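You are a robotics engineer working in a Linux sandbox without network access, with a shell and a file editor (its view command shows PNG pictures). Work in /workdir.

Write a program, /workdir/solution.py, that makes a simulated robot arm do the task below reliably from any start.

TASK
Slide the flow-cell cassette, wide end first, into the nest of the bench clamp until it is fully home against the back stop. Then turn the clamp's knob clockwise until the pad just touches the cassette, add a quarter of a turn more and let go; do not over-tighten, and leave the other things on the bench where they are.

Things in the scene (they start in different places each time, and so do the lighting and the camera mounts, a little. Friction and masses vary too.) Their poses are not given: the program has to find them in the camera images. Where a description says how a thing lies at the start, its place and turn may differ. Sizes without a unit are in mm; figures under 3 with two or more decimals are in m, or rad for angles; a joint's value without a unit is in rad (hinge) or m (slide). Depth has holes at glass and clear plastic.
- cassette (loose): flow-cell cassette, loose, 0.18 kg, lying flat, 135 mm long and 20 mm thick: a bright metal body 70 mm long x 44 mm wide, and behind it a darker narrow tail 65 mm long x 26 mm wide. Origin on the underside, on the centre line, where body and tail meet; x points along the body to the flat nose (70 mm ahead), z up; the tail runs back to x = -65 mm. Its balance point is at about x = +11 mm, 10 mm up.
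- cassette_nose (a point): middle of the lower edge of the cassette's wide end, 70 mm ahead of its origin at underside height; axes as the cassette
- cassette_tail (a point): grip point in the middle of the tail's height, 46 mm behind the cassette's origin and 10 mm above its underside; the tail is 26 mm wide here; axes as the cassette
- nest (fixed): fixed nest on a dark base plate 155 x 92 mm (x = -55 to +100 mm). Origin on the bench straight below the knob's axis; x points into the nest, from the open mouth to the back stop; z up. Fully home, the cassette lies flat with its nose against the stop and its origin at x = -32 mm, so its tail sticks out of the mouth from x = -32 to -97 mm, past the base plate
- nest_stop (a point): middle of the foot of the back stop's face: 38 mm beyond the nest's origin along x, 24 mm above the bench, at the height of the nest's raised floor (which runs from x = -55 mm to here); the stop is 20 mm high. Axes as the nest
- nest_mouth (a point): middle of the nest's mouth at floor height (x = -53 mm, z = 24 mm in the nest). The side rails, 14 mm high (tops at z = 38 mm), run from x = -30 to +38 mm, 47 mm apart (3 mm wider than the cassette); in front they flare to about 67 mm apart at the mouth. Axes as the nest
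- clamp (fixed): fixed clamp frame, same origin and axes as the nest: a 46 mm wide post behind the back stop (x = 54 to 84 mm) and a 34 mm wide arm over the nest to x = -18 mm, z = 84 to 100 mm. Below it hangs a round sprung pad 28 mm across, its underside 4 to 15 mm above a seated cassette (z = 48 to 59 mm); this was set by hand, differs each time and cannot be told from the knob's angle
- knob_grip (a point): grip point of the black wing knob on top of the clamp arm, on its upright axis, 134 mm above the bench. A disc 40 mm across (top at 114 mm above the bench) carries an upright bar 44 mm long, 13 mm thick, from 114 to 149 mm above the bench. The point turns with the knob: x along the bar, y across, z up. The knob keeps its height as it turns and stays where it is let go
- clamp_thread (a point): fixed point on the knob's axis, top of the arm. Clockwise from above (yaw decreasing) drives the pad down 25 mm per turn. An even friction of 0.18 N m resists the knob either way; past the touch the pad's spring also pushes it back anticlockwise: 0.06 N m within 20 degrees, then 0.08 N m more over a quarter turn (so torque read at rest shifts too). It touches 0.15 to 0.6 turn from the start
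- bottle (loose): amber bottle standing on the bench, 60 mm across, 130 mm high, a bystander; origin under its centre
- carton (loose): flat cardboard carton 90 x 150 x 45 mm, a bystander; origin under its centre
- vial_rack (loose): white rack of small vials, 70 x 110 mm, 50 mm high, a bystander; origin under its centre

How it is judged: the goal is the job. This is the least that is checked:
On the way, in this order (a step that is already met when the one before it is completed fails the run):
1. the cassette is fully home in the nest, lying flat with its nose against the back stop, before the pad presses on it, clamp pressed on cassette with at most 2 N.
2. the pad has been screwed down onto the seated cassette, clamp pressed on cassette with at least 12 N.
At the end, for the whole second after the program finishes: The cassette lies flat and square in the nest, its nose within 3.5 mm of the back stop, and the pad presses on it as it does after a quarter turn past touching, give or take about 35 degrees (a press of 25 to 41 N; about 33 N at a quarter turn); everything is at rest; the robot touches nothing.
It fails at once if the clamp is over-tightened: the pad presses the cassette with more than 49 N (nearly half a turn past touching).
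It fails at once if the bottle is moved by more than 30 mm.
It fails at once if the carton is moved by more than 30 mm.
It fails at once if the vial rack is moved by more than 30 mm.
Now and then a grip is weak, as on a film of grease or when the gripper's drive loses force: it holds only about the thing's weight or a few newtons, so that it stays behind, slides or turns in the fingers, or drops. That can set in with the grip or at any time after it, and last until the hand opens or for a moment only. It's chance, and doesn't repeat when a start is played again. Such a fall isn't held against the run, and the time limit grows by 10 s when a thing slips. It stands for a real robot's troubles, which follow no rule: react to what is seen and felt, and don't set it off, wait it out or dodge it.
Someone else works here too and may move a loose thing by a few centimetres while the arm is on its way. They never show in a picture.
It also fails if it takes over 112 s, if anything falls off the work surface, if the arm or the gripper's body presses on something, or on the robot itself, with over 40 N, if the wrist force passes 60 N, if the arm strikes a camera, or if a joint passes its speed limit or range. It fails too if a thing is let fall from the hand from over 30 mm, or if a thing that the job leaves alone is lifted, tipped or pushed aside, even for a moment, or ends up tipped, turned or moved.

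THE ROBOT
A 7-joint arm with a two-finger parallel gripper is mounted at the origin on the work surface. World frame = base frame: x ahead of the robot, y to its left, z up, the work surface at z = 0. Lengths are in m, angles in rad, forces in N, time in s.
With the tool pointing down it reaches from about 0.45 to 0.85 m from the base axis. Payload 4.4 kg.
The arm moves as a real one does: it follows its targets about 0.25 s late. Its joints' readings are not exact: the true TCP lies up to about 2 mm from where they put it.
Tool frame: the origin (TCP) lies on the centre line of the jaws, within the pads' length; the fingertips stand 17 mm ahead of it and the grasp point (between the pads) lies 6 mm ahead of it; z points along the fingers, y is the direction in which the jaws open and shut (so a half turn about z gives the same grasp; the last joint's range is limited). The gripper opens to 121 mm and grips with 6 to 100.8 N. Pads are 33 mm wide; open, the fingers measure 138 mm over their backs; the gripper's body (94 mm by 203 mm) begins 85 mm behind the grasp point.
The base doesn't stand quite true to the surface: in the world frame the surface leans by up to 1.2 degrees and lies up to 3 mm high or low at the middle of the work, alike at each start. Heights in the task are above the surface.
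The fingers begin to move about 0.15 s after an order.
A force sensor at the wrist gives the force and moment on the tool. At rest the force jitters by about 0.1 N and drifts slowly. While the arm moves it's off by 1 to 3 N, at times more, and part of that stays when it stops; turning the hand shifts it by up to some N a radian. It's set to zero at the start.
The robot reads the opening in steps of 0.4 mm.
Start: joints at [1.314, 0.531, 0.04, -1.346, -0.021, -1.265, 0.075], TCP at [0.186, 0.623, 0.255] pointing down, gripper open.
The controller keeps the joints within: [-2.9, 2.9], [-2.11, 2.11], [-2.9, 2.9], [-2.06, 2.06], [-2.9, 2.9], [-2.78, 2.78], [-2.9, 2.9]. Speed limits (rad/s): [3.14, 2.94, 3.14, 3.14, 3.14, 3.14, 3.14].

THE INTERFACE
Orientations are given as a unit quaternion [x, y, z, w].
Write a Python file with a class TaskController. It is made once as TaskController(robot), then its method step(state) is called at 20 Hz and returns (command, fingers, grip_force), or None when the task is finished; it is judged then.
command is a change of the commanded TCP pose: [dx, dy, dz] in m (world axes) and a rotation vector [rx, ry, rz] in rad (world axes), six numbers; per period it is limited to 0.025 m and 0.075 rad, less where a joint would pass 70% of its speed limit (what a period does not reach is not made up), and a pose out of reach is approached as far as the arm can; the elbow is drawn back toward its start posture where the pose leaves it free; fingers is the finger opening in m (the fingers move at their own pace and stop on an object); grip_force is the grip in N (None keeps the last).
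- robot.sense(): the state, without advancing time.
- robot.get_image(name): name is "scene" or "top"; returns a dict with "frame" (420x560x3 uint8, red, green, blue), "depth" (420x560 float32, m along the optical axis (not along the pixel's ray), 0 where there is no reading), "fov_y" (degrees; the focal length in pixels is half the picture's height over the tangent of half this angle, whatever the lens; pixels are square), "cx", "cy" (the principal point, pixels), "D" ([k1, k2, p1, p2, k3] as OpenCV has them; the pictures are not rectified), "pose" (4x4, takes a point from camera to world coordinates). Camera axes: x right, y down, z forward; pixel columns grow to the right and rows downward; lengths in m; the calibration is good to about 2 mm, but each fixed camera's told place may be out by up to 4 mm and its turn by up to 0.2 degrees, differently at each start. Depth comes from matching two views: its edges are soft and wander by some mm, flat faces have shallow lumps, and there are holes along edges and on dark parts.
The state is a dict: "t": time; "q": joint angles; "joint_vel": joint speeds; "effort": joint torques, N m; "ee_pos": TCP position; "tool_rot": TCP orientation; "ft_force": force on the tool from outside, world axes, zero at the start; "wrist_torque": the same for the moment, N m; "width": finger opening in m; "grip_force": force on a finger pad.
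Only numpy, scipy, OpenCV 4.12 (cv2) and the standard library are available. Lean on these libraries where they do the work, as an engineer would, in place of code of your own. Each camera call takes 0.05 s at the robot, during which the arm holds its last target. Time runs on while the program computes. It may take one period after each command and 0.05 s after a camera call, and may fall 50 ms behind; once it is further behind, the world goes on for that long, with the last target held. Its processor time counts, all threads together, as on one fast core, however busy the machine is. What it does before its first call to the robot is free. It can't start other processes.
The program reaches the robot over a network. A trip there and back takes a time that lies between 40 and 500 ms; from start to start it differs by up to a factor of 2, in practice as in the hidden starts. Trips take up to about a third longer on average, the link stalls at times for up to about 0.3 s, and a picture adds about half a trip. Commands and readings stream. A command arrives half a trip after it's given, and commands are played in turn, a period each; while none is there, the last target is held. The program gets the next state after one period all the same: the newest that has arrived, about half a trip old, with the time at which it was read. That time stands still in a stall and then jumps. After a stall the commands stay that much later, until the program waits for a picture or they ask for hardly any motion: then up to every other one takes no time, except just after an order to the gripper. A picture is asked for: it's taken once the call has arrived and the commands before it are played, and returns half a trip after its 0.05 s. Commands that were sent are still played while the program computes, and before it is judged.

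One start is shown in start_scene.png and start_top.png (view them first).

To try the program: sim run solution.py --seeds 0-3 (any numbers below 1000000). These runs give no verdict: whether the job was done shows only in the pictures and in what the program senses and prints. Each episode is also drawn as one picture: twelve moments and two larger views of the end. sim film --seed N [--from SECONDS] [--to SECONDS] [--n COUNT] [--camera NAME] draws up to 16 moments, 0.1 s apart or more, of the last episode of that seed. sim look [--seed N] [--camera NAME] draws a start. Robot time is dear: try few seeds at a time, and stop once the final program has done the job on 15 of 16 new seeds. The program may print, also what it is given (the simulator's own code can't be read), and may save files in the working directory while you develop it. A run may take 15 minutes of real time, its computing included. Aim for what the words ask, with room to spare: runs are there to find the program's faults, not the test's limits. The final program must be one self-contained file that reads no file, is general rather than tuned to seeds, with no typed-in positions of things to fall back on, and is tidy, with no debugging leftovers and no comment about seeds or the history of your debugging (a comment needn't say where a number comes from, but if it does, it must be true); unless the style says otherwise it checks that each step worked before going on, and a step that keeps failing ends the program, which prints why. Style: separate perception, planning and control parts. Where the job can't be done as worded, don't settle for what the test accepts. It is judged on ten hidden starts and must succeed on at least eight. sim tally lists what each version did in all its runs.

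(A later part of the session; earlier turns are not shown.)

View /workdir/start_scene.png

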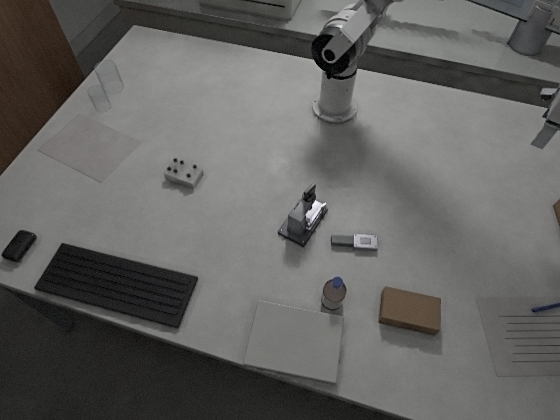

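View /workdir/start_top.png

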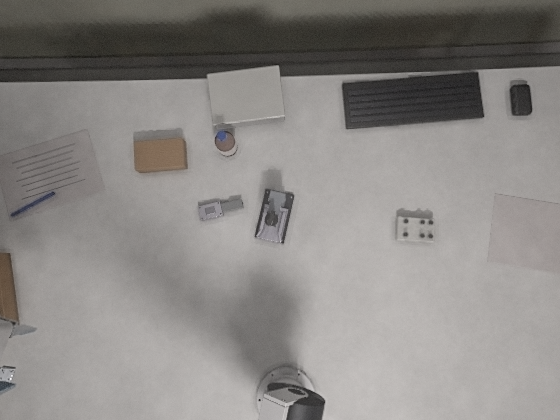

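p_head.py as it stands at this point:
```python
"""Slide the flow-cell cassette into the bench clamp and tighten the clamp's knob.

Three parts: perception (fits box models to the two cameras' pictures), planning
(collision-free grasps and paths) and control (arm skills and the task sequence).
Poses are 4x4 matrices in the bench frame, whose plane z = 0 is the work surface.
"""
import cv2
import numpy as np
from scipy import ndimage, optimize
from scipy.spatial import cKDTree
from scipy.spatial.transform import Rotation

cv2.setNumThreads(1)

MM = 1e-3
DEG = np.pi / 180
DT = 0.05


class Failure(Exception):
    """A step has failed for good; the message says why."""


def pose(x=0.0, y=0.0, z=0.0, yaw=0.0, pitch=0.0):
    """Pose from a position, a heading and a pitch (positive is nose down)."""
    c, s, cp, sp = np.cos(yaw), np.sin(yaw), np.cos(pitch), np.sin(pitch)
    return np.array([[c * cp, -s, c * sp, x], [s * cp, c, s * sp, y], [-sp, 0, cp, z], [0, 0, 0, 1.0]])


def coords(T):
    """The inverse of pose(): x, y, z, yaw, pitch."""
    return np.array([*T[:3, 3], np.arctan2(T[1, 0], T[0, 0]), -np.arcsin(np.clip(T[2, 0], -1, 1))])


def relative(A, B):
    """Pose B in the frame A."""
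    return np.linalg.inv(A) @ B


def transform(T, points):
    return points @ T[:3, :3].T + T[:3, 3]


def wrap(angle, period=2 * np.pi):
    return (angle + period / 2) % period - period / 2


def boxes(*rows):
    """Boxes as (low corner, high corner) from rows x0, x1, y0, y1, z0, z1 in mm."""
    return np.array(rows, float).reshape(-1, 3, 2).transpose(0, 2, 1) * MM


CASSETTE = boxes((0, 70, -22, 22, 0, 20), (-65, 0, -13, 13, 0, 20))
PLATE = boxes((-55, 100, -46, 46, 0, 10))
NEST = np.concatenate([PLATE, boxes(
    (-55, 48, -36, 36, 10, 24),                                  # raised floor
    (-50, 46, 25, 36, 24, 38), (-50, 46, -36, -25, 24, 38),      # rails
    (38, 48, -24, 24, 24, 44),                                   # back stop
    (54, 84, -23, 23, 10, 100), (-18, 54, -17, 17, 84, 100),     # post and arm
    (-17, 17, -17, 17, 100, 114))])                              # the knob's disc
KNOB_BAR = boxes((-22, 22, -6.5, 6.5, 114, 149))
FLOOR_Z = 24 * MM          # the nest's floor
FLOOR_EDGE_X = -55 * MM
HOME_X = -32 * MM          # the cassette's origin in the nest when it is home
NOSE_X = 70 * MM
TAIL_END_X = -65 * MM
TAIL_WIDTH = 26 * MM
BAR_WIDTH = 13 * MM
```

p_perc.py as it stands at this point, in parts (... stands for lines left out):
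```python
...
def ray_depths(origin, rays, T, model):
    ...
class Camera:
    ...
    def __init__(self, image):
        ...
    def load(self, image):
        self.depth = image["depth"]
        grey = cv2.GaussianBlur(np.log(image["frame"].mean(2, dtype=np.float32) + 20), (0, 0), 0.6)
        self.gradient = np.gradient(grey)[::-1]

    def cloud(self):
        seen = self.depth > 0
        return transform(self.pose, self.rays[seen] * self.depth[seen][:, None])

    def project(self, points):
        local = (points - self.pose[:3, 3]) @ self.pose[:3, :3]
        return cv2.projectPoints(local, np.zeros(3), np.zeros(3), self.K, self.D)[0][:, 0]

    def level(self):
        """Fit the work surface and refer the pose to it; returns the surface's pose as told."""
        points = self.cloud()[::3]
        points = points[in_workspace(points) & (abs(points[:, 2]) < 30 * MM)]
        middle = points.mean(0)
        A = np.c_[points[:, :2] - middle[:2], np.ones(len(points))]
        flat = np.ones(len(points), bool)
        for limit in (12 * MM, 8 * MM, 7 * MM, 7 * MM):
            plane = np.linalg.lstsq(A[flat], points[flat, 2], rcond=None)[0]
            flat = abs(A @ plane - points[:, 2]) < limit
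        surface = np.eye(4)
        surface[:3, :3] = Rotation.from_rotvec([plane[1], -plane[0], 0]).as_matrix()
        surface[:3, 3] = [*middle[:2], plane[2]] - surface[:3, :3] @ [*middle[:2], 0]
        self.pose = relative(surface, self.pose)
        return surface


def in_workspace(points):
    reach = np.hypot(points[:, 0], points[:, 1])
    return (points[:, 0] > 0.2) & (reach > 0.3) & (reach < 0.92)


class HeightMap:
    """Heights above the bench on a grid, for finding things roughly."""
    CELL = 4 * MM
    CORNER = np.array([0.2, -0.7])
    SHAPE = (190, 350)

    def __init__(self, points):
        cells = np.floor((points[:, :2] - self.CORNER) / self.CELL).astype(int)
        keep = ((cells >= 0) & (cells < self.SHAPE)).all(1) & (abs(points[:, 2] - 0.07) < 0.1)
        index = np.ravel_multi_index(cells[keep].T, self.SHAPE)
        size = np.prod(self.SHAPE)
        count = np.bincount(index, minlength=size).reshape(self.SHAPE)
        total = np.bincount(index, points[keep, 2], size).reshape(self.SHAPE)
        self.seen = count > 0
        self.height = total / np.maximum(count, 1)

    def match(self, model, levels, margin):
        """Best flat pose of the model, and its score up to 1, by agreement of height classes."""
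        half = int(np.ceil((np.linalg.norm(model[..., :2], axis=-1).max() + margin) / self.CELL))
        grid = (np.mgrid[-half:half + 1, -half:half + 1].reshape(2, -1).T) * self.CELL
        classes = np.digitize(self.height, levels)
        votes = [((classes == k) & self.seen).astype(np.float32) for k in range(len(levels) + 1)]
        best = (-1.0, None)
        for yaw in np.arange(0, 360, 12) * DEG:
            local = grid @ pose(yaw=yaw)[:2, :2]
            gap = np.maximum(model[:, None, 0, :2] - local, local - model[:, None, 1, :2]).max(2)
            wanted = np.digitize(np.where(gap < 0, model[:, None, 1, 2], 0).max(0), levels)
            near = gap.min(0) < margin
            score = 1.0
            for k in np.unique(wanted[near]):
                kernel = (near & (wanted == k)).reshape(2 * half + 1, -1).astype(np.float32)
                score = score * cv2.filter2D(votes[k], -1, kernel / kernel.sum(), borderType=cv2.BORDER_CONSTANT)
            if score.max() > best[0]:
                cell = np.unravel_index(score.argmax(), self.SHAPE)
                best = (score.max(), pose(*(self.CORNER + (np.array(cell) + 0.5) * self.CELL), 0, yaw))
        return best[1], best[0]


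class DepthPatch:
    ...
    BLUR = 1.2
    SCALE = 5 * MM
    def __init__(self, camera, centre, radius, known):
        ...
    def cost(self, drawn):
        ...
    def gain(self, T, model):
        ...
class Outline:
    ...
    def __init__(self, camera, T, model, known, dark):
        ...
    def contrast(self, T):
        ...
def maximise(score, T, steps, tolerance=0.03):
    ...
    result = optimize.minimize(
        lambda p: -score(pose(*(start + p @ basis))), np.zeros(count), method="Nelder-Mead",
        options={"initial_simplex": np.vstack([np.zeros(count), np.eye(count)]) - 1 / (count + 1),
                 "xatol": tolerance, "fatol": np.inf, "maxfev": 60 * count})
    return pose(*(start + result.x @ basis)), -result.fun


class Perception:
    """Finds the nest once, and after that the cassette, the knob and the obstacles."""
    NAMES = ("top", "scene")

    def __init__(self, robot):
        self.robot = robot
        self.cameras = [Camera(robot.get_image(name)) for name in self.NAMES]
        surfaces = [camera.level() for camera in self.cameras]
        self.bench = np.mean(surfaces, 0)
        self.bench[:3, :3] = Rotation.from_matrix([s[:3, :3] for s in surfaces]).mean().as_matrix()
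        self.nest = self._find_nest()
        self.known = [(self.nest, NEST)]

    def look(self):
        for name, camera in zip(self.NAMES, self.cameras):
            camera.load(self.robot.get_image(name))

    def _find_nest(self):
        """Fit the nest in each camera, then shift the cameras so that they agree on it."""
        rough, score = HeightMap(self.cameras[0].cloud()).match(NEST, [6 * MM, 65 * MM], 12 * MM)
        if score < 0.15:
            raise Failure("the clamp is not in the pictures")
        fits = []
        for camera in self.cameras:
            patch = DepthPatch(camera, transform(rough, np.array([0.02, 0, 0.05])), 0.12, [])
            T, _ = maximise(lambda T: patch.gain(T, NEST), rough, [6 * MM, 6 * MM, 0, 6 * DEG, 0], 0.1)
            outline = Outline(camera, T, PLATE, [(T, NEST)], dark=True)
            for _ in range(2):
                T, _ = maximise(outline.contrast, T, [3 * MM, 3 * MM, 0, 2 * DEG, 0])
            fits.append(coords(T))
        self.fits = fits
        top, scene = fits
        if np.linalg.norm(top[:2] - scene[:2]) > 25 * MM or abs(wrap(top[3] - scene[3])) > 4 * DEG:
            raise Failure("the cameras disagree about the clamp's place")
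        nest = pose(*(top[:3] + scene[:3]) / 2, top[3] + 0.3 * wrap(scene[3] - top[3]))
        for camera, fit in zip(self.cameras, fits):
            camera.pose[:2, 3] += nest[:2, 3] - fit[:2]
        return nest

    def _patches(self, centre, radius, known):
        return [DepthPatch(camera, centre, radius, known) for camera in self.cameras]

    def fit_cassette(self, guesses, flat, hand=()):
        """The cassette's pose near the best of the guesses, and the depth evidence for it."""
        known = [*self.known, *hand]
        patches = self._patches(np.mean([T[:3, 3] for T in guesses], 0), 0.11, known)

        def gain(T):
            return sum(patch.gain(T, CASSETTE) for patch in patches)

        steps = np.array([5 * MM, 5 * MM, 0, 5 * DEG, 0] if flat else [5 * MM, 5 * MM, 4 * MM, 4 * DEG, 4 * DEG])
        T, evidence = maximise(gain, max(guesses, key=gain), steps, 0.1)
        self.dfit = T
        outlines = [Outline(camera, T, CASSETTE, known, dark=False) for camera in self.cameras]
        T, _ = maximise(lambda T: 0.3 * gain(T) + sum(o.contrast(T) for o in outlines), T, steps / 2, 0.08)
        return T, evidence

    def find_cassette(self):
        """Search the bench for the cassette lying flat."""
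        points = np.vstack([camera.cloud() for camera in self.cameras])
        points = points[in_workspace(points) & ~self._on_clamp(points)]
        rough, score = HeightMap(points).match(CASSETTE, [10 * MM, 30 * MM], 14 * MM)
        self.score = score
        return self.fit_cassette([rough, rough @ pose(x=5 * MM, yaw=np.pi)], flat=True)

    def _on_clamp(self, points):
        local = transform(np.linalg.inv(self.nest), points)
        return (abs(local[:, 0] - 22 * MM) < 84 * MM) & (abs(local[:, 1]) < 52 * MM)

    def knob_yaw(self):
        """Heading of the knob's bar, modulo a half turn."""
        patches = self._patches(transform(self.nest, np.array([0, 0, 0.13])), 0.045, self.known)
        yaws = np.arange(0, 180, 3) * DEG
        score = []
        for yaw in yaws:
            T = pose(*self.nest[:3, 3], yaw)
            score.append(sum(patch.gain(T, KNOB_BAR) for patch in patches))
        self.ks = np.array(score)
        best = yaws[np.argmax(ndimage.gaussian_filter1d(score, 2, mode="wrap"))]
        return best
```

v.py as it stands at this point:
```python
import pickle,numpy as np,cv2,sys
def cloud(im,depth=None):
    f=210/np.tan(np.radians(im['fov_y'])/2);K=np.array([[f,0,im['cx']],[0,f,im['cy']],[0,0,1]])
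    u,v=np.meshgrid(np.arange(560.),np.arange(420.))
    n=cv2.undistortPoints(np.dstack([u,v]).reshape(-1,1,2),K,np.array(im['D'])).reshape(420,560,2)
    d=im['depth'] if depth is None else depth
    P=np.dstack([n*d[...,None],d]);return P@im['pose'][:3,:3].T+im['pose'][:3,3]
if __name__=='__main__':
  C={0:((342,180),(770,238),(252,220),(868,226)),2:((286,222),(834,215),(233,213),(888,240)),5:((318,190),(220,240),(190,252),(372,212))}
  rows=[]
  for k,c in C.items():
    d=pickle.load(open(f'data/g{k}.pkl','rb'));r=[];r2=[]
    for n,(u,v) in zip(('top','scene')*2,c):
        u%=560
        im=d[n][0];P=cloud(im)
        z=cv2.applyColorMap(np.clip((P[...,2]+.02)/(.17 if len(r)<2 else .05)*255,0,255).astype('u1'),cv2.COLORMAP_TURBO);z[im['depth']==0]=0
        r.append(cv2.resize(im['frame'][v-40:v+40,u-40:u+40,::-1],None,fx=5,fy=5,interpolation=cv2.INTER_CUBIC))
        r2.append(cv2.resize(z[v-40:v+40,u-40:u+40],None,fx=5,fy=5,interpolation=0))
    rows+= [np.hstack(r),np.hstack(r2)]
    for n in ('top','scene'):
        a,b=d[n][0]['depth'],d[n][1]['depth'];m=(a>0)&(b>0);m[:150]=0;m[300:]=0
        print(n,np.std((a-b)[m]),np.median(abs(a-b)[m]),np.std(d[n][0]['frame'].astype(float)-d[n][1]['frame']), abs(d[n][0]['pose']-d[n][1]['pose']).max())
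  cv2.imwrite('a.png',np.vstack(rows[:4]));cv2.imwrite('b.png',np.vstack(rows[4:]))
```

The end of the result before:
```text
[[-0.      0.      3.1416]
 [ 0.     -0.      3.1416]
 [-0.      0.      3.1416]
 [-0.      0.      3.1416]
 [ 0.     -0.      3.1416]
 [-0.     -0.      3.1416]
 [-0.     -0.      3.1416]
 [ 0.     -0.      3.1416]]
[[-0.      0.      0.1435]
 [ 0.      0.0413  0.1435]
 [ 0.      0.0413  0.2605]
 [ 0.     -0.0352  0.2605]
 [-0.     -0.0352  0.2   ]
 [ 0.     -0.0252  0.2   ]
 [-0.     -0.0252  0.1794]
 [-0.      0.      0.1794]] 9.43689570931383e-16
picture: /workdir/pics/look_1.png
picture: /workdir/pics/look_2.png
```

```bash
cd /workdir; python3 - <<'E'
s=open('p_head.py').read()
s=s.replace("from scipy.spatial import cKDTree\n","").replace("import cv2\n","from itertools import product\n\nimport cv2\n",1)
s=s.replace("0, 10))","0, 12))").replace("-36, 36, 10, 24","-36, 36, 12, 24").replace("23, 10, 100","23, 12, 100")
s=s.replace('''def pose(x''','''class Setback(Exception):
    """A step has gone wrong in a way that another try may mend."""


def pose(x''')
s=s.replace('''CASSETTE = ''','''def box_distance(points, model):
    """Distance of each point from the model, negative inside it."""
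    gaps = np.maximum(model[:, None, 0] - points, points - model[:, None, 1])
    return (np.linalg.norm(np.maximum(gaps, 0), axis=2) + np.minimum(gaps.max(2), 0)).min(0)


def hand_model(opening):
    """Fingers and body in the hand frame: origin at the TCP, z up the hand, y across the jaws."""
    back = opening / MM / 2 + 10
    return boxes((-16.5, 16.5, -back, back, -17, 79), (-47, 47, -101.5, 101.5, 79, 200))


CASSETTE = ''')
s=s.replace("TAIL_WIDTH = 26 * MM\n","")
open('p_head.py','w').write(s+"\n")

s=open('p_perc.py').read()
s=s.replace('''    CORNER = np.array([0.2, -0.7])
    SHAPE = (190, 350)
''','')
a=s.index("        cells = np.floor");b=s.index("        self.seen = ")
s=s[:a]+'''        points = points[in_workspace(points) & (abs(points[:, 2] - 0.07) < 0.1)]
        self.corner = points[:, :2].min(0)
        cells = ((points[:, :2] - self.corner) / self.CELL).astype(int)
        shape = cells.max(0) + 1
        index = np.ravel_multi_index(cells.T, shape)
        count = np.bincount(index, minlength=shape.prod()).reshape(shape)
        total = np.bincount(index, points[:, 2], shape.prod()).reshape(shape)
'''+s[b:]
s=s.replace("self.SHAPE","score.shape").replace("self.CORNER","self.corner")
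s=s.replace('''    def level(self):''','''    def solid_points(self, ignored):
        """Points on things standing on the bench, without the arm and the ignored models."""
        depth = cv2.medianBlur(self.depth, 3)
        points = transform(self.pose, self.rays * depth[..., None])
        hidden = ((depth > 0) & (points[..., 2] > 0.165)).astype(np.uint8)
        for T, model in ignored:
            for box in model:
                corners = self.project(transform(T, np.array(list(product(*box.T)))))
                cv2.fillConvexPoly(hidden, cv2.convexHull(corners.round().astype(np.int32)), 1)
        smooth = cv2.morphologyEx(depth, cv2.MORPH_GRADIENT, np.ones((3, 3))) < 25 * MM
        clear = cv2.dilate(hidden, np.ones((9, 9))) == 0
        points = points[clear & smooth & (depth > 0) & (points[..., 2] > 14 * MM)]
        return points[in_workspace(points)]

    def level(self):''')
a=s.index("class Perception")
s=s[:a]+'''class Perception:
    """Finds the nest once, and after that the cassette, the knob and the obstacles."""
    NAMES = ("top", "scene")
    MIN_EVIDENCE = 80      # depth pixels; a cassette in full view of both cameras gives about 800

    def __init__(self, robot):
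        self.robot = robot
        self.cameras = [Camera(robot.get_image(name)) for name in self.NAMES]
        surfaces = [camera.level() for camera in self.cameras]
        self.bench = np.mean(surfaces, 0)
        self.bench[:3, :3] = Rotation.from_matrix([s[:3, :3] for s in surfaces]).mean().as_matrix()
        height = transform(self.bench, np.array([0.6, 0, 0]))[2]
        self.bench[2, 3] += np.clip(height, -3 * MM, 3 * MM) - height    # it is known to lie within 3 mm
        self.nest = self._find_nest()
        self.known = [(self.nest, NEST)]
        self.known.append((pose(*self.nest[:3, 3], self.knob_yaw()), KNOB_BAR))

    def look(self):
        for name, camera in zip(self.NAMES, self.cameras):
            camera.load(self.robot.get_image(name))

    def _find_nest(self):
        """Fit the nest in each camera, then shift the cameras so that they agree on it."""
        rough, score = HeightMap(self.cameras[0].cloud()).match(NEST, [6 * MM, 65 * MM], 12 * MM)
        dbg('nest score', score) #DBG
        if score < 0.15:
            raise Failure("the clamp is not in the pictures")
        fits = []
        for camera in self.cameras:
            patch = DepthPatch(camera, transform(rough, np.array([0.02, 0, 0.05])), 0.12, [])
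            T, _ = maximise(lambda T: patch.gain(T, NEST), rough, [6 * MM, 6 * MM, 0, 6 * DEG, 0], 0.1)
            outlines = [Outline(camera, T, PLATE, [(T, NEST)], dark=True),
                        Outline(camera, T, POST, [(T, NEST)], dark=False)]
            for _ in range(2):
                T, _ = maximise(lambda T: sum(o.contrast(T) for o in outlines), T, [3 * MM, 3 * MM, 0, 2 * DEG, 0])
            fits.append(coords(T))
        self.fits = fits #DBG
        top, scene = fits
        if np.linalg.norm(top[:2] - scene[:2]) > 25 * MM or abs(wrap(top[3] - scene[3])) > 4 * DEG:
            raise Failure("the cameras disagree about the clamp's place")
        nest = pose(*(top[:3] + scene[:3]) / 2, top[3] + 0.3 * wrap(scene[3] - top[3]))
        for camera, fit in zip(self.cameras, fits):
            camera.pose[:2, 3] += nest[:2, 3] - fit[:2]
        return nest

    def knob_yaw(self):
        """Heading of the knob's bar, modulo a half turn."""
        centre = transform(self.nest, np.array([0, 0, 0.13]))
        patches = [DepthPatch(camera, centre, 0.045, [(self.nest, NEST)]) for camera in self.cameras]
        yaws = np.arange(0, 180, 3) * DEG
        score = [sum(patch.gain(pose(*self.nest[:3, 3], yaw), KNOB_BAR) for patch in patches) for yaw in yaws]
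        return yaws[np.argmax(ndimage.gaussian_filter1d(score, 2, mode="wrap"))]

    def fit_cassette(self, guesses, flat, hand=()):
        """The cassette's pose near the best of the guesses, and the depth evidence for it."""
        known = [*self.known, *hand]
        centre = np.mean([T[:3, 3] for T in guesses], 0)
        spread = max(np.linalg.norm(T[:3, 3] - centre) for T in guesses)
        patches = [DepthPatch(camera, centre, 0.095 + spread, known) for camera in self.cameras]

        def gain(T):
            return sum(patch.gain(T, CASSETTE) for patch in patches)

        steps = np.array([5 * MM, 5 * MM, 0, 5 * DEG, 0] if flat else [5 * MM, 5 * MM, 4 * MM, 4 * DEG, 4 * DEG])
        T, evidence = maximise(gain, max(guesses, key=gain), steps, 0.1)
        self.dfit = T #DBG
        outlines = [Outline(camera, T, CASSETTE, known, dark=False) for camera in self.cameras]
        T, _ = maximise(lambda T: 0.3 * gain(T) + sum(o.contrast(T) for o in outlines), T, steps / 2, 0.08)
        dbg('fit', flat, coords(relative(self.nest, T))*S, 'depth only', (coords(self.dfit)-coords(T))*S, round(evidence)); SNAP.append((T, [c.frame for c in self.cameras], [c.project(transform(T,o.points)) if len(o.points) else [] for c,o in zip(self.cameras,outlines)], [c.project(T[None,:3,3])[0] for c in self.cameras])) #DBG
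        return T, evidence

    def _on_bench(self, near=None, hand=()):
        points = np.vstack([camera.cloud() for camera in self.cameras])
        local = transform(np.linalg.inv(self.nest), points)
        keep = (abs(local[:, 0] - 22 * MM) > 84 * MM) | (abs(local[:, 1]) > 52 * MM)
        if near is not None:
            keep &= np.linalg.norm(points[:, :2] - near[:2, 3], axis=1) < 0.17
        rough, score = HeightMap(points[keep]).match(CASSETTE, [10 * MM, 30 * MM], 14 * MM)
        dbg('match', score) #DBG
        if score < 0.15:
            return rough, 0.0
        guesses = [rough, rough @ pose(x=5 * MM, yaw=np.pi)] + ([] if near is None else [near])
        return self.fit_cassette(guesses, True, hand)

    def _at_nest(self):
        """Fit the cassette lying on the nest's floor, or leaning on its edge with the tail on the bench."""
        guesses = [pose(x, 0, FLOOR_Z) for x in np.arange(HOME_X, -70 * MM, -8 * MM)]
        for run, yaw in product(np.arange(70, 135, 10) * MM, np.array([-20, -10, 0, 10, 20]) * DEG):
            guesses.append(pose(FLOOR_EDGE_X, 0, 0, yaw) @ pose(-run, pitch=-np.arctan2(FLOOR_Z, run))
                           @ pose(-TAIL_END_X))
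        return self.fit_cassette([self.nest @ T for T in guesses], False)

    def find_cassette(self, nest_first=False):
        """Search the whole scene for the cassette; the arm must be out of the way."""
        best, most = None, self.MIN_EVIDENCE
        for search in (self._at_nest, self._on_bench) if nest_first else (self._on_bench, self._at_nest):
            T, evidence = search()
            if evidence > most:
                best, most = T, evidence
            if most > (250 if nest_first and T[2, 3] > 20 * MM else 650):
                break
        if best is None:
            raise Failure("the cassette is not to be seen lying on the bench or at the nest")
        return best

    def track_cassette(self, last, hand):
        """Find the cassette on the bench near its last place, with the hand above it."""
        T, evidence = self._on_bench(last, [hand])
        if evidence < self.MIN_EVIDENCE:
            raise Setback("the cassette is no longer where it was seen")
        return T

    def obstacles(self, ignored):
        """Points on the upper faces of everything but the ignored (pose, model) pairs."""
        points = np.vstack([camera.solid_points([*self.known, *ignored]) for camera in self.cameras])
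        caps = points[points[:, 2] > 0.11]      # depth shows a glass bottle's cap but not its shoulder
        rings = [caps + 20 * MM * np.array([np.cos(a), np.sin(a), 0]) for a in np.arange(8) * np.pi / 4]
        points = np.vstack([points, *rings])
        points = points[np.unique((points / [6 * MM, 6 * MM, 15 * MM]).round(), axis=0, return_index=True)[1]]
        for T, model in self.known:
            for low, high in model:
                xs, ys = (np.linspace(low[i], high[i], int((high[i] - low[i]) / (8 * MM)) + 2) for i in (0, 1))
                points = np.vstack([points, transform(T, np.array(list(product(xs, ys, high[2:]))))])
        return points


'''
s=s.replace('''        self.depth = image["depth"]
''','''        self.depth = image["depth"]
        self.frame = image["frame"] #DBG
''')
open('p_perc.py','w').write(s)
s=open('p_head.py').read()
s=s.replace('''NEST = np.concatenate([PLATE, boxes(''','''POST = boxes((54, 84, -23, 23, 12, 100))
NEST = np.concatenate([PLATE, POST, boxes(''').replace("(54, 84, -23, 23, 12, 100), (-18, 54, -17, 17, 84, 100),     # post and arm","(-18, 54, -17, 17, 84, 100),                                 # arm")
open('p_head.py','w').write(s)
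E
cat > p_plan.py <<'E'
# ------------------------------------------------------------------------------- planning

PICK_OPENING = 64 * MM
HOVER_Z = 85 * MM          # TCP height of the last look before a grasp
TRAVEL_Z = 190 * MM        # TCP height at which the fingertips clear everything
ENTRY_X = -108 * MM        # the cassette's origin in the nest as its nose is lowered into the flare
ENTRY_Z = 48 * MM          # its underside as it crosses the rails
SUPPORTED_X = -58 * MM     # from here on its balance point is well over the nest's floor
PUSH_GRIP_X = -50 * MM     # grip on the tail that keeps the hand's body off the knob at home
MIN_WRIST_RADIUS = 0.395   # nearest that the wrist gets to the base with the elbow swung out
WRIST_ANGLES = (-2.7, 3.6)  # above the last joint's limit the elbow swings to make up the rest


def wrist_radius(hand):
    return np.linalg.norm(transform(hand, np.array([0, 0, 0.36]))[:2])


def wrist_angle(hand, yaw):
    """About where the last joint stands for this hand pose, with the given unwrapped heading."""
    swing = np.interp(wrist_radius(hand), [0.385, 0.42, 0.47, 0.5], [-0.8, -0.4, -0.15, 0])
    return np.arctan2(hand[1, 3], hand[0, 3]) - yaw + swing


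def waypoint(hand, period=2 * np.pi):
    """coords() of a hand pose, with the heading that puts the last joint lowest within its range."""
    point = coords(hand)
    point[3] += period * np.floor((wrist_angle(hand, point[3]) - WRIST_ANGLES[0]) / period)
    return point


def at_height(point, z):
    return np.array([*point[:2], z, *point[3:]])


def grasp_pose(cassette, along, lean=0.0):
    """The hand astride the cassette at x = along, leaning toward its nose, fingertips just off the ground."""
    x, y, z = transform(cassette, np.array([along, 0, 0]))
    return pose(x, y, z + (5 + 17 * np.cos(lean) + 16.5 * abs(np.sin(lean))) * MM, coords(cassette)[3], lean)


def hand_for(cassette, hold):
    """The hand pose that puts the cassette, held at pose hold in the hand, at the given pose."""
    return cassette @ np.linalg.inv(hold)


class Planner:
    """Chooses grasps, places and paths that keep clear of the obstacle points."""

    def __init__(self, nest, obstacles):
        self.nest, self.obstacles = nest, obstacles

    def clearance(self, hand, opening, hold=None):
        """Least distance of the hand, and of a held cassette, from the obstacles."""
        offset = self.obstacles[:, :2] - hand[:2, 3]
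        points = self.obstacles[np.einsum("ij,ij->i", offset, offset) < 0.19 ** 2]
        least = box_distance(transform(np.linalg.inv(hand), points), hand_model(opening)).min(initial=0.1)
        if hold is not None:
            cassette = hand @ hold
            points[:, 2] = np.minimum(points[:, 2], cassette[2, 3] + 10 * MM)    # things are solid below their tops
            least = box_distance(transform(np.linalg.inv(cassette), points), CASSETTE).min(initial=least)
        return least

    def can_insert(self, hold, margin=6 * MM):
        """Whether, so held, the cassette can be brought to the mouth and slid in until it is supported."""
        entry = hand_for(self.nest @ pose(ENTRY_X, 0, FLOOR_Z), hold)
        inside = hand_for(self.nest @ pose(SUPPORTED_X, 0, FLOOR_Z), hold)
        return (wrist_radius(entry) > MIN_WRIST_RADIUS - (6 * MM - margin) * 2
                and self.clearance(inside, 30 * MM) > margin)

    def grasp(self, cassette):
        """The best hand pose to pick the cassette up, if possible one that also serves to insert it."""
        options = []
        for along, lean in product((-28, -33, -40, -48, 25, 50), (0, 2.5, 5, -6, 12, -12, 24, -24)):
            hand = grasp_pose(cassette, along * MM, lean * DEG)
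            if wrist_radius(hand) < MIN_WRIST_RADIUS - 10 * MM:
                continue
            opening = PICK_OPENING + (18 * MM if along > 0 else 0)
            room = min(self.clearance(pose(z=z) @ hand, opening) for z in (0, 25 * MM, 50 * MM))
            if room > 6 * MM:
                cost = abs(along + 28) / 20 + abs(lean) / 5 + max(0, 15 - room / MM)
                if along > 0 or not self.can_insert(relative(hand, cassette)):
                    cost += 12
                options.append((cost, hand, opening))
        if not options:
            raise Failure("there is no room for the hand round the cassette")
        return min(options, key=lambda option: option[0])[1:]

    def staging(self, hand, hold):
        """A free place on the bench beside the mouth, for checking the cassette or gripping it anew."""
        places = [self.nest @ pose(x * MM, y * MM)
                  for x, y in product((-108, -85, -60, -135, -165), (95, 125, 160, 200, -95, -125, -160))]
        entry = self.nest @ pose(ENTRY_X)
        places.sort(key=lambda T: 2 * np.linalg.norm((T - entry)[:2, 3]) + np.linalg.norm((T - hand)[:2, 3]))
        for place in places:
            hands = [hand_for(place, hold), grasp_pose(place, -28 * MM)]
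            if all(wrist_radius(h) > MIN_WRIST_RADIUS + 10 * MM
                   and self.clearance(h, PICK_OPENING, relative(h, place)) > 15 * MM for h in hands):
                return place
        raise Failure("there is no free place beside the nest")

    def _is_free(self, a, b, hold, margin):
        length = np.linalg.norm(b[:3] - a[:3]) + 0.12 * abs(b[3:] - a[3:]).sum()
        for point in np.linspace(a, b, int(length / (12 * MM)) + 2):
            hand = pose(*point)
            if wrist_radius(hand) < MIN_WRIST_RADIUS - 12 * MM or self.clearance(hand, 44 * MM, hold) < margin:
                return False
        return True

    def carry(self, start, goal, hold):
        """Waypoints that carry the cassette to the goal, as low as the obstacles allow."""
        floor = start[2] - (pose(*start) @ hold)[2, 3]
        for height in (22 * MM, 60 * MM, 110 * MM, 170 * MM):
            a, b = (at_height(p, max(p[2], floor + height)) for p in (start, goal))
            a[2] = max(a[2], start[2] + 15 * MM)
            margin = min(18 * MM, *(self.clearance(pose(*p), 44 * MM, hold) - 2 * MM for p in (a, b)))
            if margin < 3 * MM:
                continue
            if self._is_free(a, b, hold, margin):
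                return [a, b, goal]
            spots = [(a[:2] + b[:2]) / 2 + d for d in product(np.arange(-3, 4) * 45 * MM, repeat=2)]
            spots.sort(key=lambda s: np.linalg.norm(s - a[:2]) + np.linalg.norm(s - b[:2]))
            for spot in spots[:30]:
                c, d = np.r_[spot, a[2:]], np.r_[spot, b[2:]]
                if all(self._is_free(p, q, hold, margin) for p, q in ((c, d), (a, c), (d, b))):
                    return [a, c, d, b, goal]
        raise Failure("there is no free path for the cassette")

    def lookout(self):
        """A hand pose that leaves the nest in view of both cameras and the way back to it short."""
        bearing = np.arctan2(self.nest[1, 3], self.nest[0, 3]) - 30 * DEG
        return np.array([0.53 * np.cos(bearing), 0.53 * np.sin(bearing), TRAVEL_Z, bearing, 0])


class TouchEstimate:
    """Finds the knob angle at which the pad touched, from the torque felt while turning."""

    def __init__(self):
        self.angles, self.torques = [], []

    @staticmethod
    def spring_torque(past):
        return np.interp(past, np.array([0, 20, 290]) * DEG, [0, 0.06, 0.30])

    def add(self, angle, torque):
        self.angles.append(angle)
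        self.torques.append(torque)

    def solve(self):
        """The angle of the touch, or None while the torque shows no clear rise."""
        angles, torques = np.array(self.angles), np.array(self.torques)
        if len(angles) < 20 or angles.max() < 65 * DEG:
            return None
        touches = np.arange(35 * DEG, angles.max() - 25 * DEG, DEG)
        friction = torques - self.spring_torque(angles - touches[:, None])
        misfit = abs(friction - np.median(friction, axis=1, keepdims=True)).sum(1)
        if misfit.min() > abs(torques - np.median(torques)).sum() - 0.1:
            return None
        return touches[misfit.argmin()]


def knob_axis(prior, points):
    """Where the centre planes of the hand, at the given coords() while it held the bar, cross."""
    points = np.array(points)
    normals = np.c_[-np.sin(points[:, 3]), np.cos(points[:, 3])]
    offsets = (normals * (points[:, :2] - prior)).sum(1)
    return prior + np.linalg.solve(normals.T @ normals / len(points) + 0.003 * np.eye(2),
                                   normals.T @ offsets / len(points))


E
cat > p_ctl.py <<'E'
# -------------------------------------------------------------------------------- control

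class Arm:
    """Motion skills as generators that yield once a period; poses are coords() of the hand frame."""
    TOOL_TO_HAND = np.diag([1.0, -1, -1, 1])

    def __init__(self, bench, state):
        self.bench = bench
        self.opening, self.grip = PICK_OPENING, 40.0
        self.target = np.zeros(5)
        self.update(state)
        self.target = self.now.copy()
        self.sent = self.bench @ pose(*self.target)
        self.held_width = None

    def update(self, state):
        tool = np.eye(4)
        tool[:3, :3], tool[:3, 3] = Rotation.from_quat(state["tool_rot"]).as_matrix(), state["ee_pos"]
        self.now = coords(relative(self.bench, tool @ self.TOOL_TO_HAND))
        self.now[3] = self.target[3] + wrap(self.now[3] - self.target[3])
        self.time, self.width, self.pad_force = state["t"], state["width"], state["grip_force"]
        self.force = self.bench[:3, :3].T @ state["ft_force"]
        self.torque = self.bench[:3, :3].T @ state["wrist_torque"]

    def command(self):
        old, self.sent = self.sent, self.bench @ pose(*self.target)
        turn = Rotation.from_matrix(self.sent[:3, :3] @ old[:3, :3].T).as_rotvec()
        return np.r_[self.sent[:3, 3] - old[:3, 3], turn], self.opening, self.grip

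    @property
    def hand(self):
        return pose(*self.target)

    def wait(self, seconds):
        for _ in range(round(seconds / DT)):
            yield

    def tare(self):
        """Mean force and torque over a few periods."""
        readings = []
        for _ in range(5):
            yield
            readings.append([self.force, self.torque])
        return np.mean(readings, 0)

    def halt(self):
        """Take back the part of the commanded motion that the arm has not made yet."""
        yield from self._step_to(self.now.copy())

    def _step_to(self, goal):
        while True:
            rest = goal - self.target
            share = max(np.linalg.norm(rest[:3]) / 0.02, np.linalg.norm(rest[3:]) / 0.065, 1)
            self.target = self.target + rest / share
            yield
            if share == 1:
                return

    def _watch(self, rest_force):
        if self.held_width is not None and self.width < self.held_width - 5 * MM:
            yield from self.halt()
            raise Setback("the cassette has slipped out of the fingers")
        if rest_force is not None and np.linalg.norm(self.force - rest_force) > 10:
            yield from self.halt()
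            raise Setback("the hand has met something on its way")

    def move(self, *goals, speed=0.25, settle=True, guard=True):
        """Move through the goals, easing in and out of each; speed is the peak speed."""
        rest_force = self.force if guard else None
        for goal in goals:
            start = self.target.copy()
            length, angle = np.linalg.norm(goal[:3] - start[:3]), np.linalg.norm(goal[3:] - start[3:])
            seconds = max(np.pi / 2 * max(length / speed, angle / 1.3), np.sqrt(5 * length), np.sqrt(0.8 * angle))
            count = int(np.ceil(seconds / DT))
            for i in range(1, count + 1):
                self.target = start + (goal - start) * (1 - np.cos(np.pi * i / count)) / 2
                yield
                yield from self._watch(rest_force)
        if settle:
            yield from self.settle(rest_force)

    def settle(self, rest_force=None):
        """Wait until the hand is at its target, making up for motion that the controller has dropped."""
        goal = self.target.copy()
        for _ in range(3):
            for _ in range(round(1.7 / DT)):
                error = goal - self.now
                if np.linalg.norm(error[:3]) < 1.8 * MM and np.linalg.norm(error[3:]) < 0.4 * DEG:
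                    return
                yield
                yield from self._watch(rest_force)
            dbg('resync', error*S) #DBG
            self.target = self.now.copy()
            self.sent = self.bench @ self.hand
            yield from self.move(goal, speed=0.06, settle=False, guard=rest_force is not None)
        raise Setback("the arm does not reach its target")

    def feel(self, direction, distance, speed, limit, rest_force, yielding=False):
        """Creep along a direction until the force against it passes the limit; True if it did.

        speed is a function of the distance gone. If yielding, the hand gives way to forces across its path.
        """
        gone = 0.0
        for _ in range(round(30 / DT)):
            force = self.force - rest_force
            if -force @ direction > limit or np.linalg.norm(force) > 25:
                yield from self.halt()
                return True
            yield from self._watch(None)
            step = min(speed(gone) * DT, distance - gone)
            if step <= 0 and (self.target - self.now)[:3] @ direction < 1.2 * MM:
                break
            gone += step
            self.target[:3] += step * direction
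            if yielding:
                self.give_way(force - (force @ direction) * direction)
            yield
        return False

    def give_way(self, force, gain=0.15 * MM):
        """One period of admittance; gain is in m/s per N."""
        self.target[:3] += gain * DT * (force - np.clip(force, -0.8, 0.8))

    def fingers(self, opening, grip=None):
        """Order an opening and wait until the fingers have reached it or rest on something."""
        self.opening, self.grip, self.held_width = opening, grip or self.grip, None
        start, widths = self.width, {}
        for _ in range(round(2.0 / DT)):
            yield
            widths[self.time] = self.width
            recent = list(widths.values())[-4:]
            stalled = len(recent) == 4 and np.ptp(recent) < 0.5 * MM and abs(self.width - start) > 2 * MM
            if abs(self.width - opening) < 1.5 * MM or stalled:
                return


class Job:
    """The task sequence: load the cassette, push it home, tighten the knob."""
    CARRY_GRIP, SLIDE_GRIP, PUSH_GRIP, KNOB_GRIP, LOOSE_GRIP = 70.0, 35.0, 15.0, 40.0, 8.0
    DOWN = np.array([0.0, 0, -1])

    def __init__(self, sight, arm):
        self.sight, self.arm, self.nest = sight, arm, sight.nest
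        self.inward = self.nest[:3, 0]
        self.planner = None
        self.side_offset = 0.0     # where the arm finds the nest's centre line, across the one seen

    def run(self):
        yield from self.seat_cassette()
        yield from self.tighten()

    # ---- the cassette

    def seat_cassette(self):
        cassette, felt_stop = self.survey(nest_first=False), False
        for _ in range(7):
            x, y, z, yaw, pitch = coords(relative(self.nest, cassette))
            on_floor = (x > -70 * MM and abs(y) < 6 * MM and abs(z - FLOOR_Z) < 5 * MM
                        and max(abs(yaw), abs(pitch)) < 5 * DEG)
            if on_floor and felt_stop and x > HOME_X - 3 * MM:
                return
            felt_stop = False
            try:
                if on_floor:
                    yield from self.reach_tail(x)
                else:
                    hold, width = yield from self.pick(cassette)
                    hold, cassette = yield from self.bring_to_nest(hold, width)
                    if hold is None:
                        continue
                    x = yield from self.insert(hold)
                yield from self.push_home(x)
                felt_stop = True
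            except Setback as why:
                print(f"{self.arm.time:.1f} s: {why}; looking again")
            yield from self.withdraw()
            self.sight.look()
            cassette = self.survey(nest_first=True)
        raise Failure("the cassette is still not home after several tries")

    def survey(self, nest_first):
        cassette = self.sight.find_cassette(nest_first)
        hand = (self.arm.hand, hand_model(self.arm.width))
        self.planner = Planner(self.nest, self.sight.obstacles([(cassette, CASSETTE), hand]))
        return cassette

    def travel(self, goal):
        """Go to a waypoint over the top of everything."""
        arm = self.arm
        if np.linalg.norm(goal[:2] - arm.target[:2]) + 0.1 * abs(goal[3] - arm.target[3]) > 0.03:
            yield from arm.move(at_height(arm.target, max(arm.target[2], TRAVEL_Z)),
                                at_height(goal, TRAVEL_Z), speed=0.4, settle=False)
        yield from arm.move(goal)

    def withdraw(self):
        """Let go and move out of the cameras' way."""
        dbg('withdraw') #DBG
        arm = self.arm
        yield from arm.fingers(PICK_OPENING)
        up = at_height(arm.target, TRAVEL_Z)
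        if np.linalg.norm(up[:2] - self.nest[:2, 3]) < 0.1:
            up[:3] -= 12 * MM * self.inward
        yield from arm.move(up, self.planner.lookout(), speed=0.4, settle=False, guard=False)
        yield from arm.wait(0.3)

    def pick(self, cassette):
        """Grip the cassette; returns its pose in the hand and the width of the grip."""
        dbg('pick') #DBG
        arm = self.arm
        hand, arm.opening = self.planner.grasp(cassette)
        for _ in range(3):
            goal = waypoint(hand)
            yield from self.travel(at_height(goal, max(HOVER_Z, goal[2] + 40 * MM)))
            if cassette[2, 3] > 0:
                break
            self.sight.look()
            above = (arm.hand, hand_model(arm.opening)[1:])
            cassette = self.sight.track_cassette(cassette, above)
            seen = self.sight.obstacles([(cassette, CASSETTE), (arm.hand, hand_model(arm.opening))])
            self.planner = Planner(self.nest, np.vstack([self.planner.obstacles, seen]))
            hand, arm.opening = self.planner.grasp(cassette)
            goal = waypoint(hand)
            if np.linalg.norm(goal[:2] - arm.target[:2]) < 12 * MM and abs(goal[3:] - arm.target[3:]).max() < 0.15:
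                break
        else:
            raise Setback("the cassette does not stay put")
        dbg('grasp', coords(relative(cassette, hand))*S, 'room', self.planner.clearance(hand, arm.opening), 'q7', wrist_angle(hand, goal[3])) #DBG
        yield from arm.move(at_height(goal, goal[2] + 21 * MM))
        if (yield from arm.feel(self.DOWN, 21 * MM, lambda gone: 10 * MM, 3.0, arm.force)):
            if arm.now[2] > goal[2] + 7 * MM:
                raise Setback("a finger has come down on something")
            yield from arm.move(at_height(arm.now, arm.now[2] + 2 * MM), guard=False)
        width = 44 * MM if arm.opening > PICK_OPENING else 26 * MM
        yield from arm.fingers(0.0, self.CARRY_GRIP)
        if abs(arm.width - width) > 3 * MM or arm.pad_force < self.CARRY_GRIP / 3:
            raise Setback("the fingers have no firm grip on the cassette")
        arm.held_width = width
        return relative(arm.hand, cassette), width

    def bring_to_nest(self, hold, width):
        """Carry the cassette to the staging place and look at it there.

        Returns (its pose in the hand, None) if it can go in, else sets it down and returns (None, its pose).
        """
        dbg('bring') #DBG
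        arm, planner = self.arm, self.planner
        x, y, z = relative(self.nest, arm.hand @ hold)[:3, 3]
        if z > 5 * MM:
            yield from self.back_out(x)
        place = planner.staging(arm.hand, hold)
        usable = width < 30 * MM and planner.can_insert(hold, 3 * MM)
        goal = waypoint(hand_for(pose(z=ENTRY_Z if usable else 22 * MM) @ place, hold))
        path = planner.carry(arm.target, goal, hold)
        dbg('path', usable, [p*S for p in path]) #DBG
        yield from arm.move(*path)
        if usable:
            seen = self.check_hold(hold)
            if seen is not None and planner.can_insert(seen, 0):
                return seen, None
            print(f"{arm.time:.1f} s: the cassette does not sit right in the fingers; gripping it anew")
        yield from self.set_down(place, hold)
        return None, place

    def back_out(self, x):
        """Draw a cassette that leans in the mouth out from under the pad and lift it over the rails."""
        out = self.arm.target.copy()
        out[:3] -= max(0, x - ENTRY_X - 10 * MM) * self.inward
        out[2] += 2 * MM
        yield from self.arm.move(out, at_height(out, out[2] + 30 * MM), speed=0.05, settle=False)

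    def check_hold(self, hold):
        """The cassette's pose in the hand as the cameras see it, or None if it has shifted there."""
        arm = self.arm
        self.sight.look()
        expected = arm.hand @ hold
        pivot = relative(expected, arm.hand)[0, 3]
        guesses = [expected @ pose(pivot, pitch=p * DEG) @ pose(-pivot) for p in (0, 10, 20, 30)]
        seen, evidence = self.sight.fit_cassette(guesses, False, [(arm.hand, hand_model(arm.width))])
        x, y, z, yaw, pitch = coords(relative(expected, seen))
        dbg('hold shift', coords(relative(expected, seen))*S) #DBG
        if evidence < self.sight.MIN_EVIDENCE or abs(pitch) > 4 * DEG or abs(z) > 5 * MM or abs(x) > 15 * MM:
            return None
        return hold @ pose(x, y + yaw * 30 * MM)    # the middle of the body is what the cameras fix best

    def set_down(self, place, hold):
        """Lay the cassette on the bench, held loosely so that it can swing flat, and rise."""
        dbg('set down') #DBG
        arm = self.arm
        goal = waypoint(hand_for(place, hold))
        arm.grip = self.LOOSE_GRIP
        yield from arm.move(at_height(goal, goal[2] + 10 * MM), speed=0.05, guard=False)
        yield from arm.feel(self.DOWN, 9 * MM, lambda gone: 8 * MM, 6.0, arm.force)
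        yield from arm.fingers(arm.width + 38 * MM)
        yield from arm.move(at_height(goal, HOVER_Z), settle=False, guard=False)

    def insert(self, hold):
        """Lower the nose into the flare and slide in until the floor carries the cassette; returns its x."""
        dbg('insert') #DBG
        arm = self.arm
        aside = arm.target.copy()
        entry = waypoint(hand_for(self.nest @ pose(ENTRY_X, 0, FLOOR_Z), hold))
        try:
            yield from arm.move(at_height(entry, aside[2]), speed=0.1)
            yield from arm.move(at_height(entry, entry[2] + 5 * MM), speed=0.04)
        except Setback:
            if arm.width > 20 * MM:
                yield from arm.move(at_height(arm.target, aside[2]), aside, speed=0.1, guard=False)
                place = arm.hand @ hold
                yield from self.set_down(pose(z=-place[2, 3]) @ place, hold)
            raise
        rest_force, _ = yield from arm.tare()
        touched = yield from arm.feel(self.DOWN, 9 * MM, lambda gone: 4 * MM, 0.9, rest_force)
        dbg('floor', touched, (arm.target[2]-entry[2])/MM) #DBG
        arm.target[2] = (arm.target[2] if touched else entry[2]) + 0.8 * MM
        arm.grip = self.SLIDE_GRIP
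        yield from arm.wait(0.7)
        end = SUPPORTED_X
        while end < -50 * MM and self.planner.clearance(
                hand_for(self.nest @ pose(end + 2 * MM, 0, FLOOR_Z), hold), 30 * MM) > 9 * MM:
            end += 2 * MM
        blocked = yield from arm.feel(self.inward, end - ENTRY_X, lambda gone: 11 * MM, 7.0, rest_force, True)
        x = relative(self.nest, arm.hand @ hold)[0, 3]
        dbg('slid', blocked, x/MM, coords(relative(self.nest, arm.hand @ hold))*S) #DBG
        if blocked and x < SUPPORTED_X - 3 * MM:
            yield from self.back_out(x)
            yield from arm.move(at_height(aside, arm.target[2]), speed=0.1)
            place = arm.hand @ hold
            yield from self.set_down(pose(z=-place[2, 3]) @ place, hold)
            raise Setback("the cassette has caught on its way in")
        self.side_offset = relative(self.nest, arm.hand)[1, 3]
        yield from arm.fingers(46 * MM)
        regrip = waypoint(grasp_pose(self.nest @ pose(x, self.side_offset, FLOOR_Z), PUSH_GRIP_X))
        yield from arm.move(regrip, speed=0.1)
        return x

    def reach_tail(self, x):
        """Come down astride the tail of a cassette that lies on the nest's floor."""
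        goal = waypoint(grasp_pose(self.nest @ pose(x, self.side_offset, FLOOR_Z), PUSH_GRIP_X))
        behind = goal.copy()
        behind[:3] -= 8 * MM * self.inward
        self.arm.opening = PICK_OPENING
        yield from self.travel(at_height(behind, goal[2] + 25 * MM))
        yield from self.arm.move(goal, speed=0.03)

    def push_home(self, x):
        """Grip the end of the tail lightly and push until the back stop is felt."""
        dbg('push') #DBG
        arm = self.arm
        rest_force, _ = yield from arm.tare()
        yield from arm.fingers(0.0, self.PUSH_GRIP)
        if abs(arm.width - 26 * MM) > 4 * MM:
            raise Setback("the fingers have missed the tail")
        start, way = arm.target[:3].copy(), HOME_X - x
        felt = yield from arm.feel(self.inward, way + 6 * MM, lambda gone: (12 if gone < way - 5 * MM else 4) * MM,
                                   5.0, rest_force, True)
        gone = (arm.target[:3] - start) @ self.inward
        dbg('pushed', felt, (gone-way)/MM, coords(relative(self.nest, arm.hand))*S) #DBG
        if not felt:
            raise Setback("the back stop was not felt")
        yield from arm.wait(0.2)

    # ---- the knob

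    def tighten(self):
        """Turn the knob in strokes until it is a quarter turn past the touch, then let go."""
        arm, estimate = self.arm, TouchEstimate()
        axis = transform(self.nest, np.array([0, self.side_offset, 0]))[:2]
        first_yaw, turned, track, slips = self.sight.knob_yaw(), 0.0, [], 0
        for _ in range(10):
            goal = waypoint(pose(*axis, 140 * MM, first_yaw - turned), np.pi)
            if arm.target[2] > goal[2] + 20 * MM:
                yield from self.travel(at_height(goal, TRAVEL_Z - 15 * MM))
            yield from arm.move(goal, speed=0.05)
            room = 3.2 - wrist_angle(arm.hand, goal[3])
            limit = 42 * DEG if turned < 20 * DEG else turned + room
            dbg('stroke', turned/DEG, limit/DEG, relative(self.nest, arm.hand)[:2,3]/MM) #DBG
            turned, done = yield from self.stroke(turned, limit, estimate, track)
            yield from arm.fingers(PICK_OPENING + 6 * MM)
            if done:
                yield from arm.move(at_height(arm.target, TRAVEL_Z), guard=False)
                return
            if track:
                axis = knob_axis(axis, track)
        raise Failure("the knob keeps slipping in the fingers")

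    def stroke(self, turned, limit, estimate, track):
        """Grip the bar and turn it clockwise, at most to the limit; returns its angle and whether that is final."""
        arm = self.arm
        rest_force, rest_torque = yield from arm.tare()
        yield from arm.fingers(0.0, self.KNOB_GRIP / 2)
        for _ in range(round(2.5 / DT)):
            if np.linalg.norm(arm.force - rest_force) < 2.5:
                break
            arm.give_way(arm.force - rest_force)
            yield
        arm.grip = self.KNOB_GRIP
        dbg('bar', arm.width/MM, relative(self.nest, arm.hand)[:2,3]/MM) #DBG
        if abs(arm.width - BAR_WIDTH) > 3 * MM:
            return turned, False
        start, zero, rate, last_time, loose = turned, arm.target[3] + turned, 0.0, arm.time, 0
        for _ in range(round(20 / DT)):
            force = arm.force - rest_force
            firm = abs(arm.width - BAR_WIDTH) < 1.6 * MM
            loose = 0 if firm else loose + 1
            if loose > 4 or np.linalg.norm(force) > 35:
                print(f"{arm.time:.1f} s: the knob does not follow the hand; gripping it anew")
                yield from arm.halt()
                return turned, False
            if firm:
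                turned = zero - arm.now[3]
            touch = estimate.solve()
            final = np.inf if touch is None else touch + 90 * DEG
            if touch is None and turned > 280 * DEG:
                raise Failure("the pad's touch was not felt within the knob's travel")
            end = min(limit, final)
            if turned > end - 1.5 * DEG:
                dbg('turned', turned/DEG, touch and touch/DEG, arm.torque[2]-rest_torque[2]) #DBG
                return turned, turned > final - 8 * DEG
            if firm and arm.time > last_time and start + 5 * DEG < turned < end - 5 * DEG:
                estimate.add(turned, arm.torque[2] - rest_torque[2])
                track.append(arm.now)
                KN.append((turned/DEG, arm.torque[2]-rest_torque[2], *force)) #DBG
            last_time = arm.time
            ahead = max(0.0, end - (zero - arm.target[3]))
            rate = min(rate + 1.5 * DT, 35 * DEG, np.sqrt(2 * ahead), ahead / DT)
            arm.target[3] -= rate * DT
            arm.give_way(force)
            yield
        raise Failure("the knob does not turn")


class TaskController:
    def __init__(self, robot):
        self.robot = robot
        self.arm = self.steps = None

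    def step(self, state):
        try:
            if self.steps is None:
                sight = Perception(self.robot)
                self.arm = Arm(sight.bench, state)
                self.steps = Job(sight, self.arm).run()
                G['arm'] = self.arm; G['nest'] = sight.nest; dbg('nest', coords(sight.nest)*S, (sight.fits[0]-sight.fits[1])*S) #DBG
            self.arm.update(state)
            LOG.append(dict(state, now=self.arm.now, c=self.arm.target.copy(), op=self.arm.opening, g=self.arm.grip)) #DBG
            inject(self.arm) #DBG
            next(self.steps)
            return self.arm.command()
        except StopIteration:
            print("done: the cassette is home and the knob is a quarter turn past the touch")
        except (Failure, Setback) as why:
            print(f"stopped: {why}")
        dump() #DBG
        return None
E
cat > p_dbg.py <<'E'


import pickle, os
np.set_printoptions(precision=1,suppress=True,linewidth=200)
S=np.array([1e3,1e3,1e3,1/DEG,1/DEG]);LOG=[];SNAP=[];KN=[];G={};EV=[]
def dbg(*a):
    t=G['arm'].time if 'arm' in G else 0
    EV.append((t,a[0]));print('%.1f'%t,*[round(float(x),3) if isinstance(x,(float,np.floating)) else x for x in a])
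def inject(arm): pass
def dump():
    os.makedirs('/workdir/logs',exist_ok=True)
    n='%d_%d'%tuple(G['nest'][:2,3]*1e3);print('log',n)
    pickle.dump(dict(log=LOG,snap=SNAP,kn=KN,nest=G['nest'],ev=EV),open('/workdir/logs/%s.pkl'%n,'wb'))
E
cat > build.sh <<'E'
cat p_head.py p_perc.py p_plan.py p_ctl.py p_dbg.py > dev.py
cat p_head.py p_perc.py p_plan.py p_ctl.py | grep -v '#DBG' > solution.py
E
sh build.sh
cat > tq.py <<'E'
import pickle,time
from dev import *
import dev
dev.dbg=lambda *a:None
class R:
    def __init__(s,d): s.d=d
    def get_image(s,n): return s.d[n][0]
for k in range(8):
    T=[time.process_time()];tick=lambda:T.append(time.process_time())
    p=Perception(R(pickle.load(open(f'data/g{k}.pkl','rb'))));tick()
    C=p.find_cassette();tick();ob=p.obstacles([(C,CASSETTE)]);tick()
    pl=Planner(p.nest,ob);h,o=pl.grasp(C);tick();hold=relative(h,C)
    place=pl.staging(h,hold);path=pl.carry(waypoint(h),waypoint(hand_for(pose(z=ENTRY_Z)@place,hold)),hold);tick()
    print(k,len(ob),np.diff(T),(p.fits[0]-p.fits[1])*S,coords(p.nest)*S,'grasp',coords(relative(C,h))*S,round(pl.clearance(h,o)*1e3),pl.can_insert(hold),relative(p.nest,place)[:2,3]*1e3,'\n  ',[x*S for x in path])
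E
python3 tq.py
```

```text
0 2938 [1.  0.7 0.  0.  0. ] [7.7 0.9 0.  0.4 0. ] [ 643.  -201.5    0.   -19.3    0. ] grasp [-28.   0.  22.   0.  -0.] 100 True [-135.   95.] 
   [array([510.5,  40.3,  44. ,  34.9,   0. ]), array([520.7, -57.9,  70. , -19.3,  -0. ]), array([520.7, -57.9,  70. , -19.3,  -0. ])]
1 2832 [1.  0.7 0.  0.  0. ] [ 9.  -2.6  0.   0.4  0. ] [ 651.5 -173.2    0.   -16.2    0. ] grasp [-28.   0.  22.  -0.  -0.] 33 True [-108.   95.] 
   [array([662.3, 202.2,  44. , 138.8,   0. ]), array([559.8,  79. ,  44. , 138.8,   0. ]), array([559.8,  79. ,  70. , -16.2,  -0. ]), array([547.3, -44.1,  70. , -16.2,  -0. ]), array([547.3, -44.1,  70. , -16.2,  -0. ])]
2 3058 [1.  0.8 0.  0.  0.2] [-2.8  6.1  0.   0.3  0. ] [518.2 -37.4   0.   18.4   0. ] grasp [-28.    0.   22.7   0.    2.5] 17 True [-85. -95.] 
   [array([547.4, 107.7, 192.7,  58.3,   2.5]), array([ 440.9, -163.1,  192.7,   18.4,    2.5]), array([ 440.9, -163.1,   70.7,   18.4,    2.5])]
3 2958 [1.  0.7 0.  0.  0. ] [-3.5 -2.1  0.  -0.5  0. ] [ 534.6 -132.4    0.     3.7    0. ] grasp [-28.   0.  22.   0.  -0.] 100 True [-85.  95.] 
   [array([457.7, 256.9,  44. , 169.2,   0. ]), array([415.7, -44.9,  70. ,   3.7,  -0. ]), array([415.7, -44.9,  70. ,   3.7,  -0. ])]
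4 3142 [1.  0.7 0.  0.  0. ] [-0.8 -1.2  0.  -0.6  0. ] [ 643.2 -151.7    0.   -16.8    0. ] grasp [-28.  -0.  22.  -0.  -0.] 100 True [-135.   95.] 
   [array([489.1, 299.3,  44. ,  33. ,   0. ]), array([514.6, -13.6,  70. , -16.8,  -0. ]), array([514.6, -13.6,  70. , -16.8,  -0. ])]
5 3012 [1.  0.7 0.  0.  0. ] [-4.9 -1.6  0.   0.1  0. ] [ 621.4 -136.2    0.    -5.     0. ] grasp [-28.  -0.  22.   0.  -0.] 100 True [-108.   95.] 
   [array([482. , 243.9,  44. , 177.4,   0. ]), array([494.2, -29.7,  70. ,  -5. ,  -0. ]), array([494.2, -29.7,  70. ,  -5. ,  -0. ])]
6 2914 [1.  0.7 0.  0.  0. ] [ 0.3 -2.7  0.  -0.1  0. ] [559.3 -10.9   0.  -11.1   0. ] grasp [25.  0. 22.  0. -0.] 25 False [-135.   95.] 
   [array([ 488.4,  123.7,   44. , -187.7,    0. ]), array([ 479. ,  158.6,   44. , -187.7,    0. ]), array([479. , 158.6,  70. , -11.1,  -0. ]), array([469.6, 103.5,  70. , -11.1,  -0. ]), array([469.6, 103.5,  70. , -11.1,  -0. ])]
7 2947 [0.9 0.6 0.  0.  0. ] [-2.   2.3  0.  -0.5  0. ] [ 631.6 -142.4    0.    -8.5    0. ] grasp [-28.  -0.  22.   0.  -0.] 72 True [-108.   95.] 
   [array([568.7,  48.5,  44. ,  28.6,   0. ]), array([511.1, -28.4,  70. ,  -8.5,  -0. ]), array([511.1, -28.4,  70. ,  -8.5,  -0. ])]
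```

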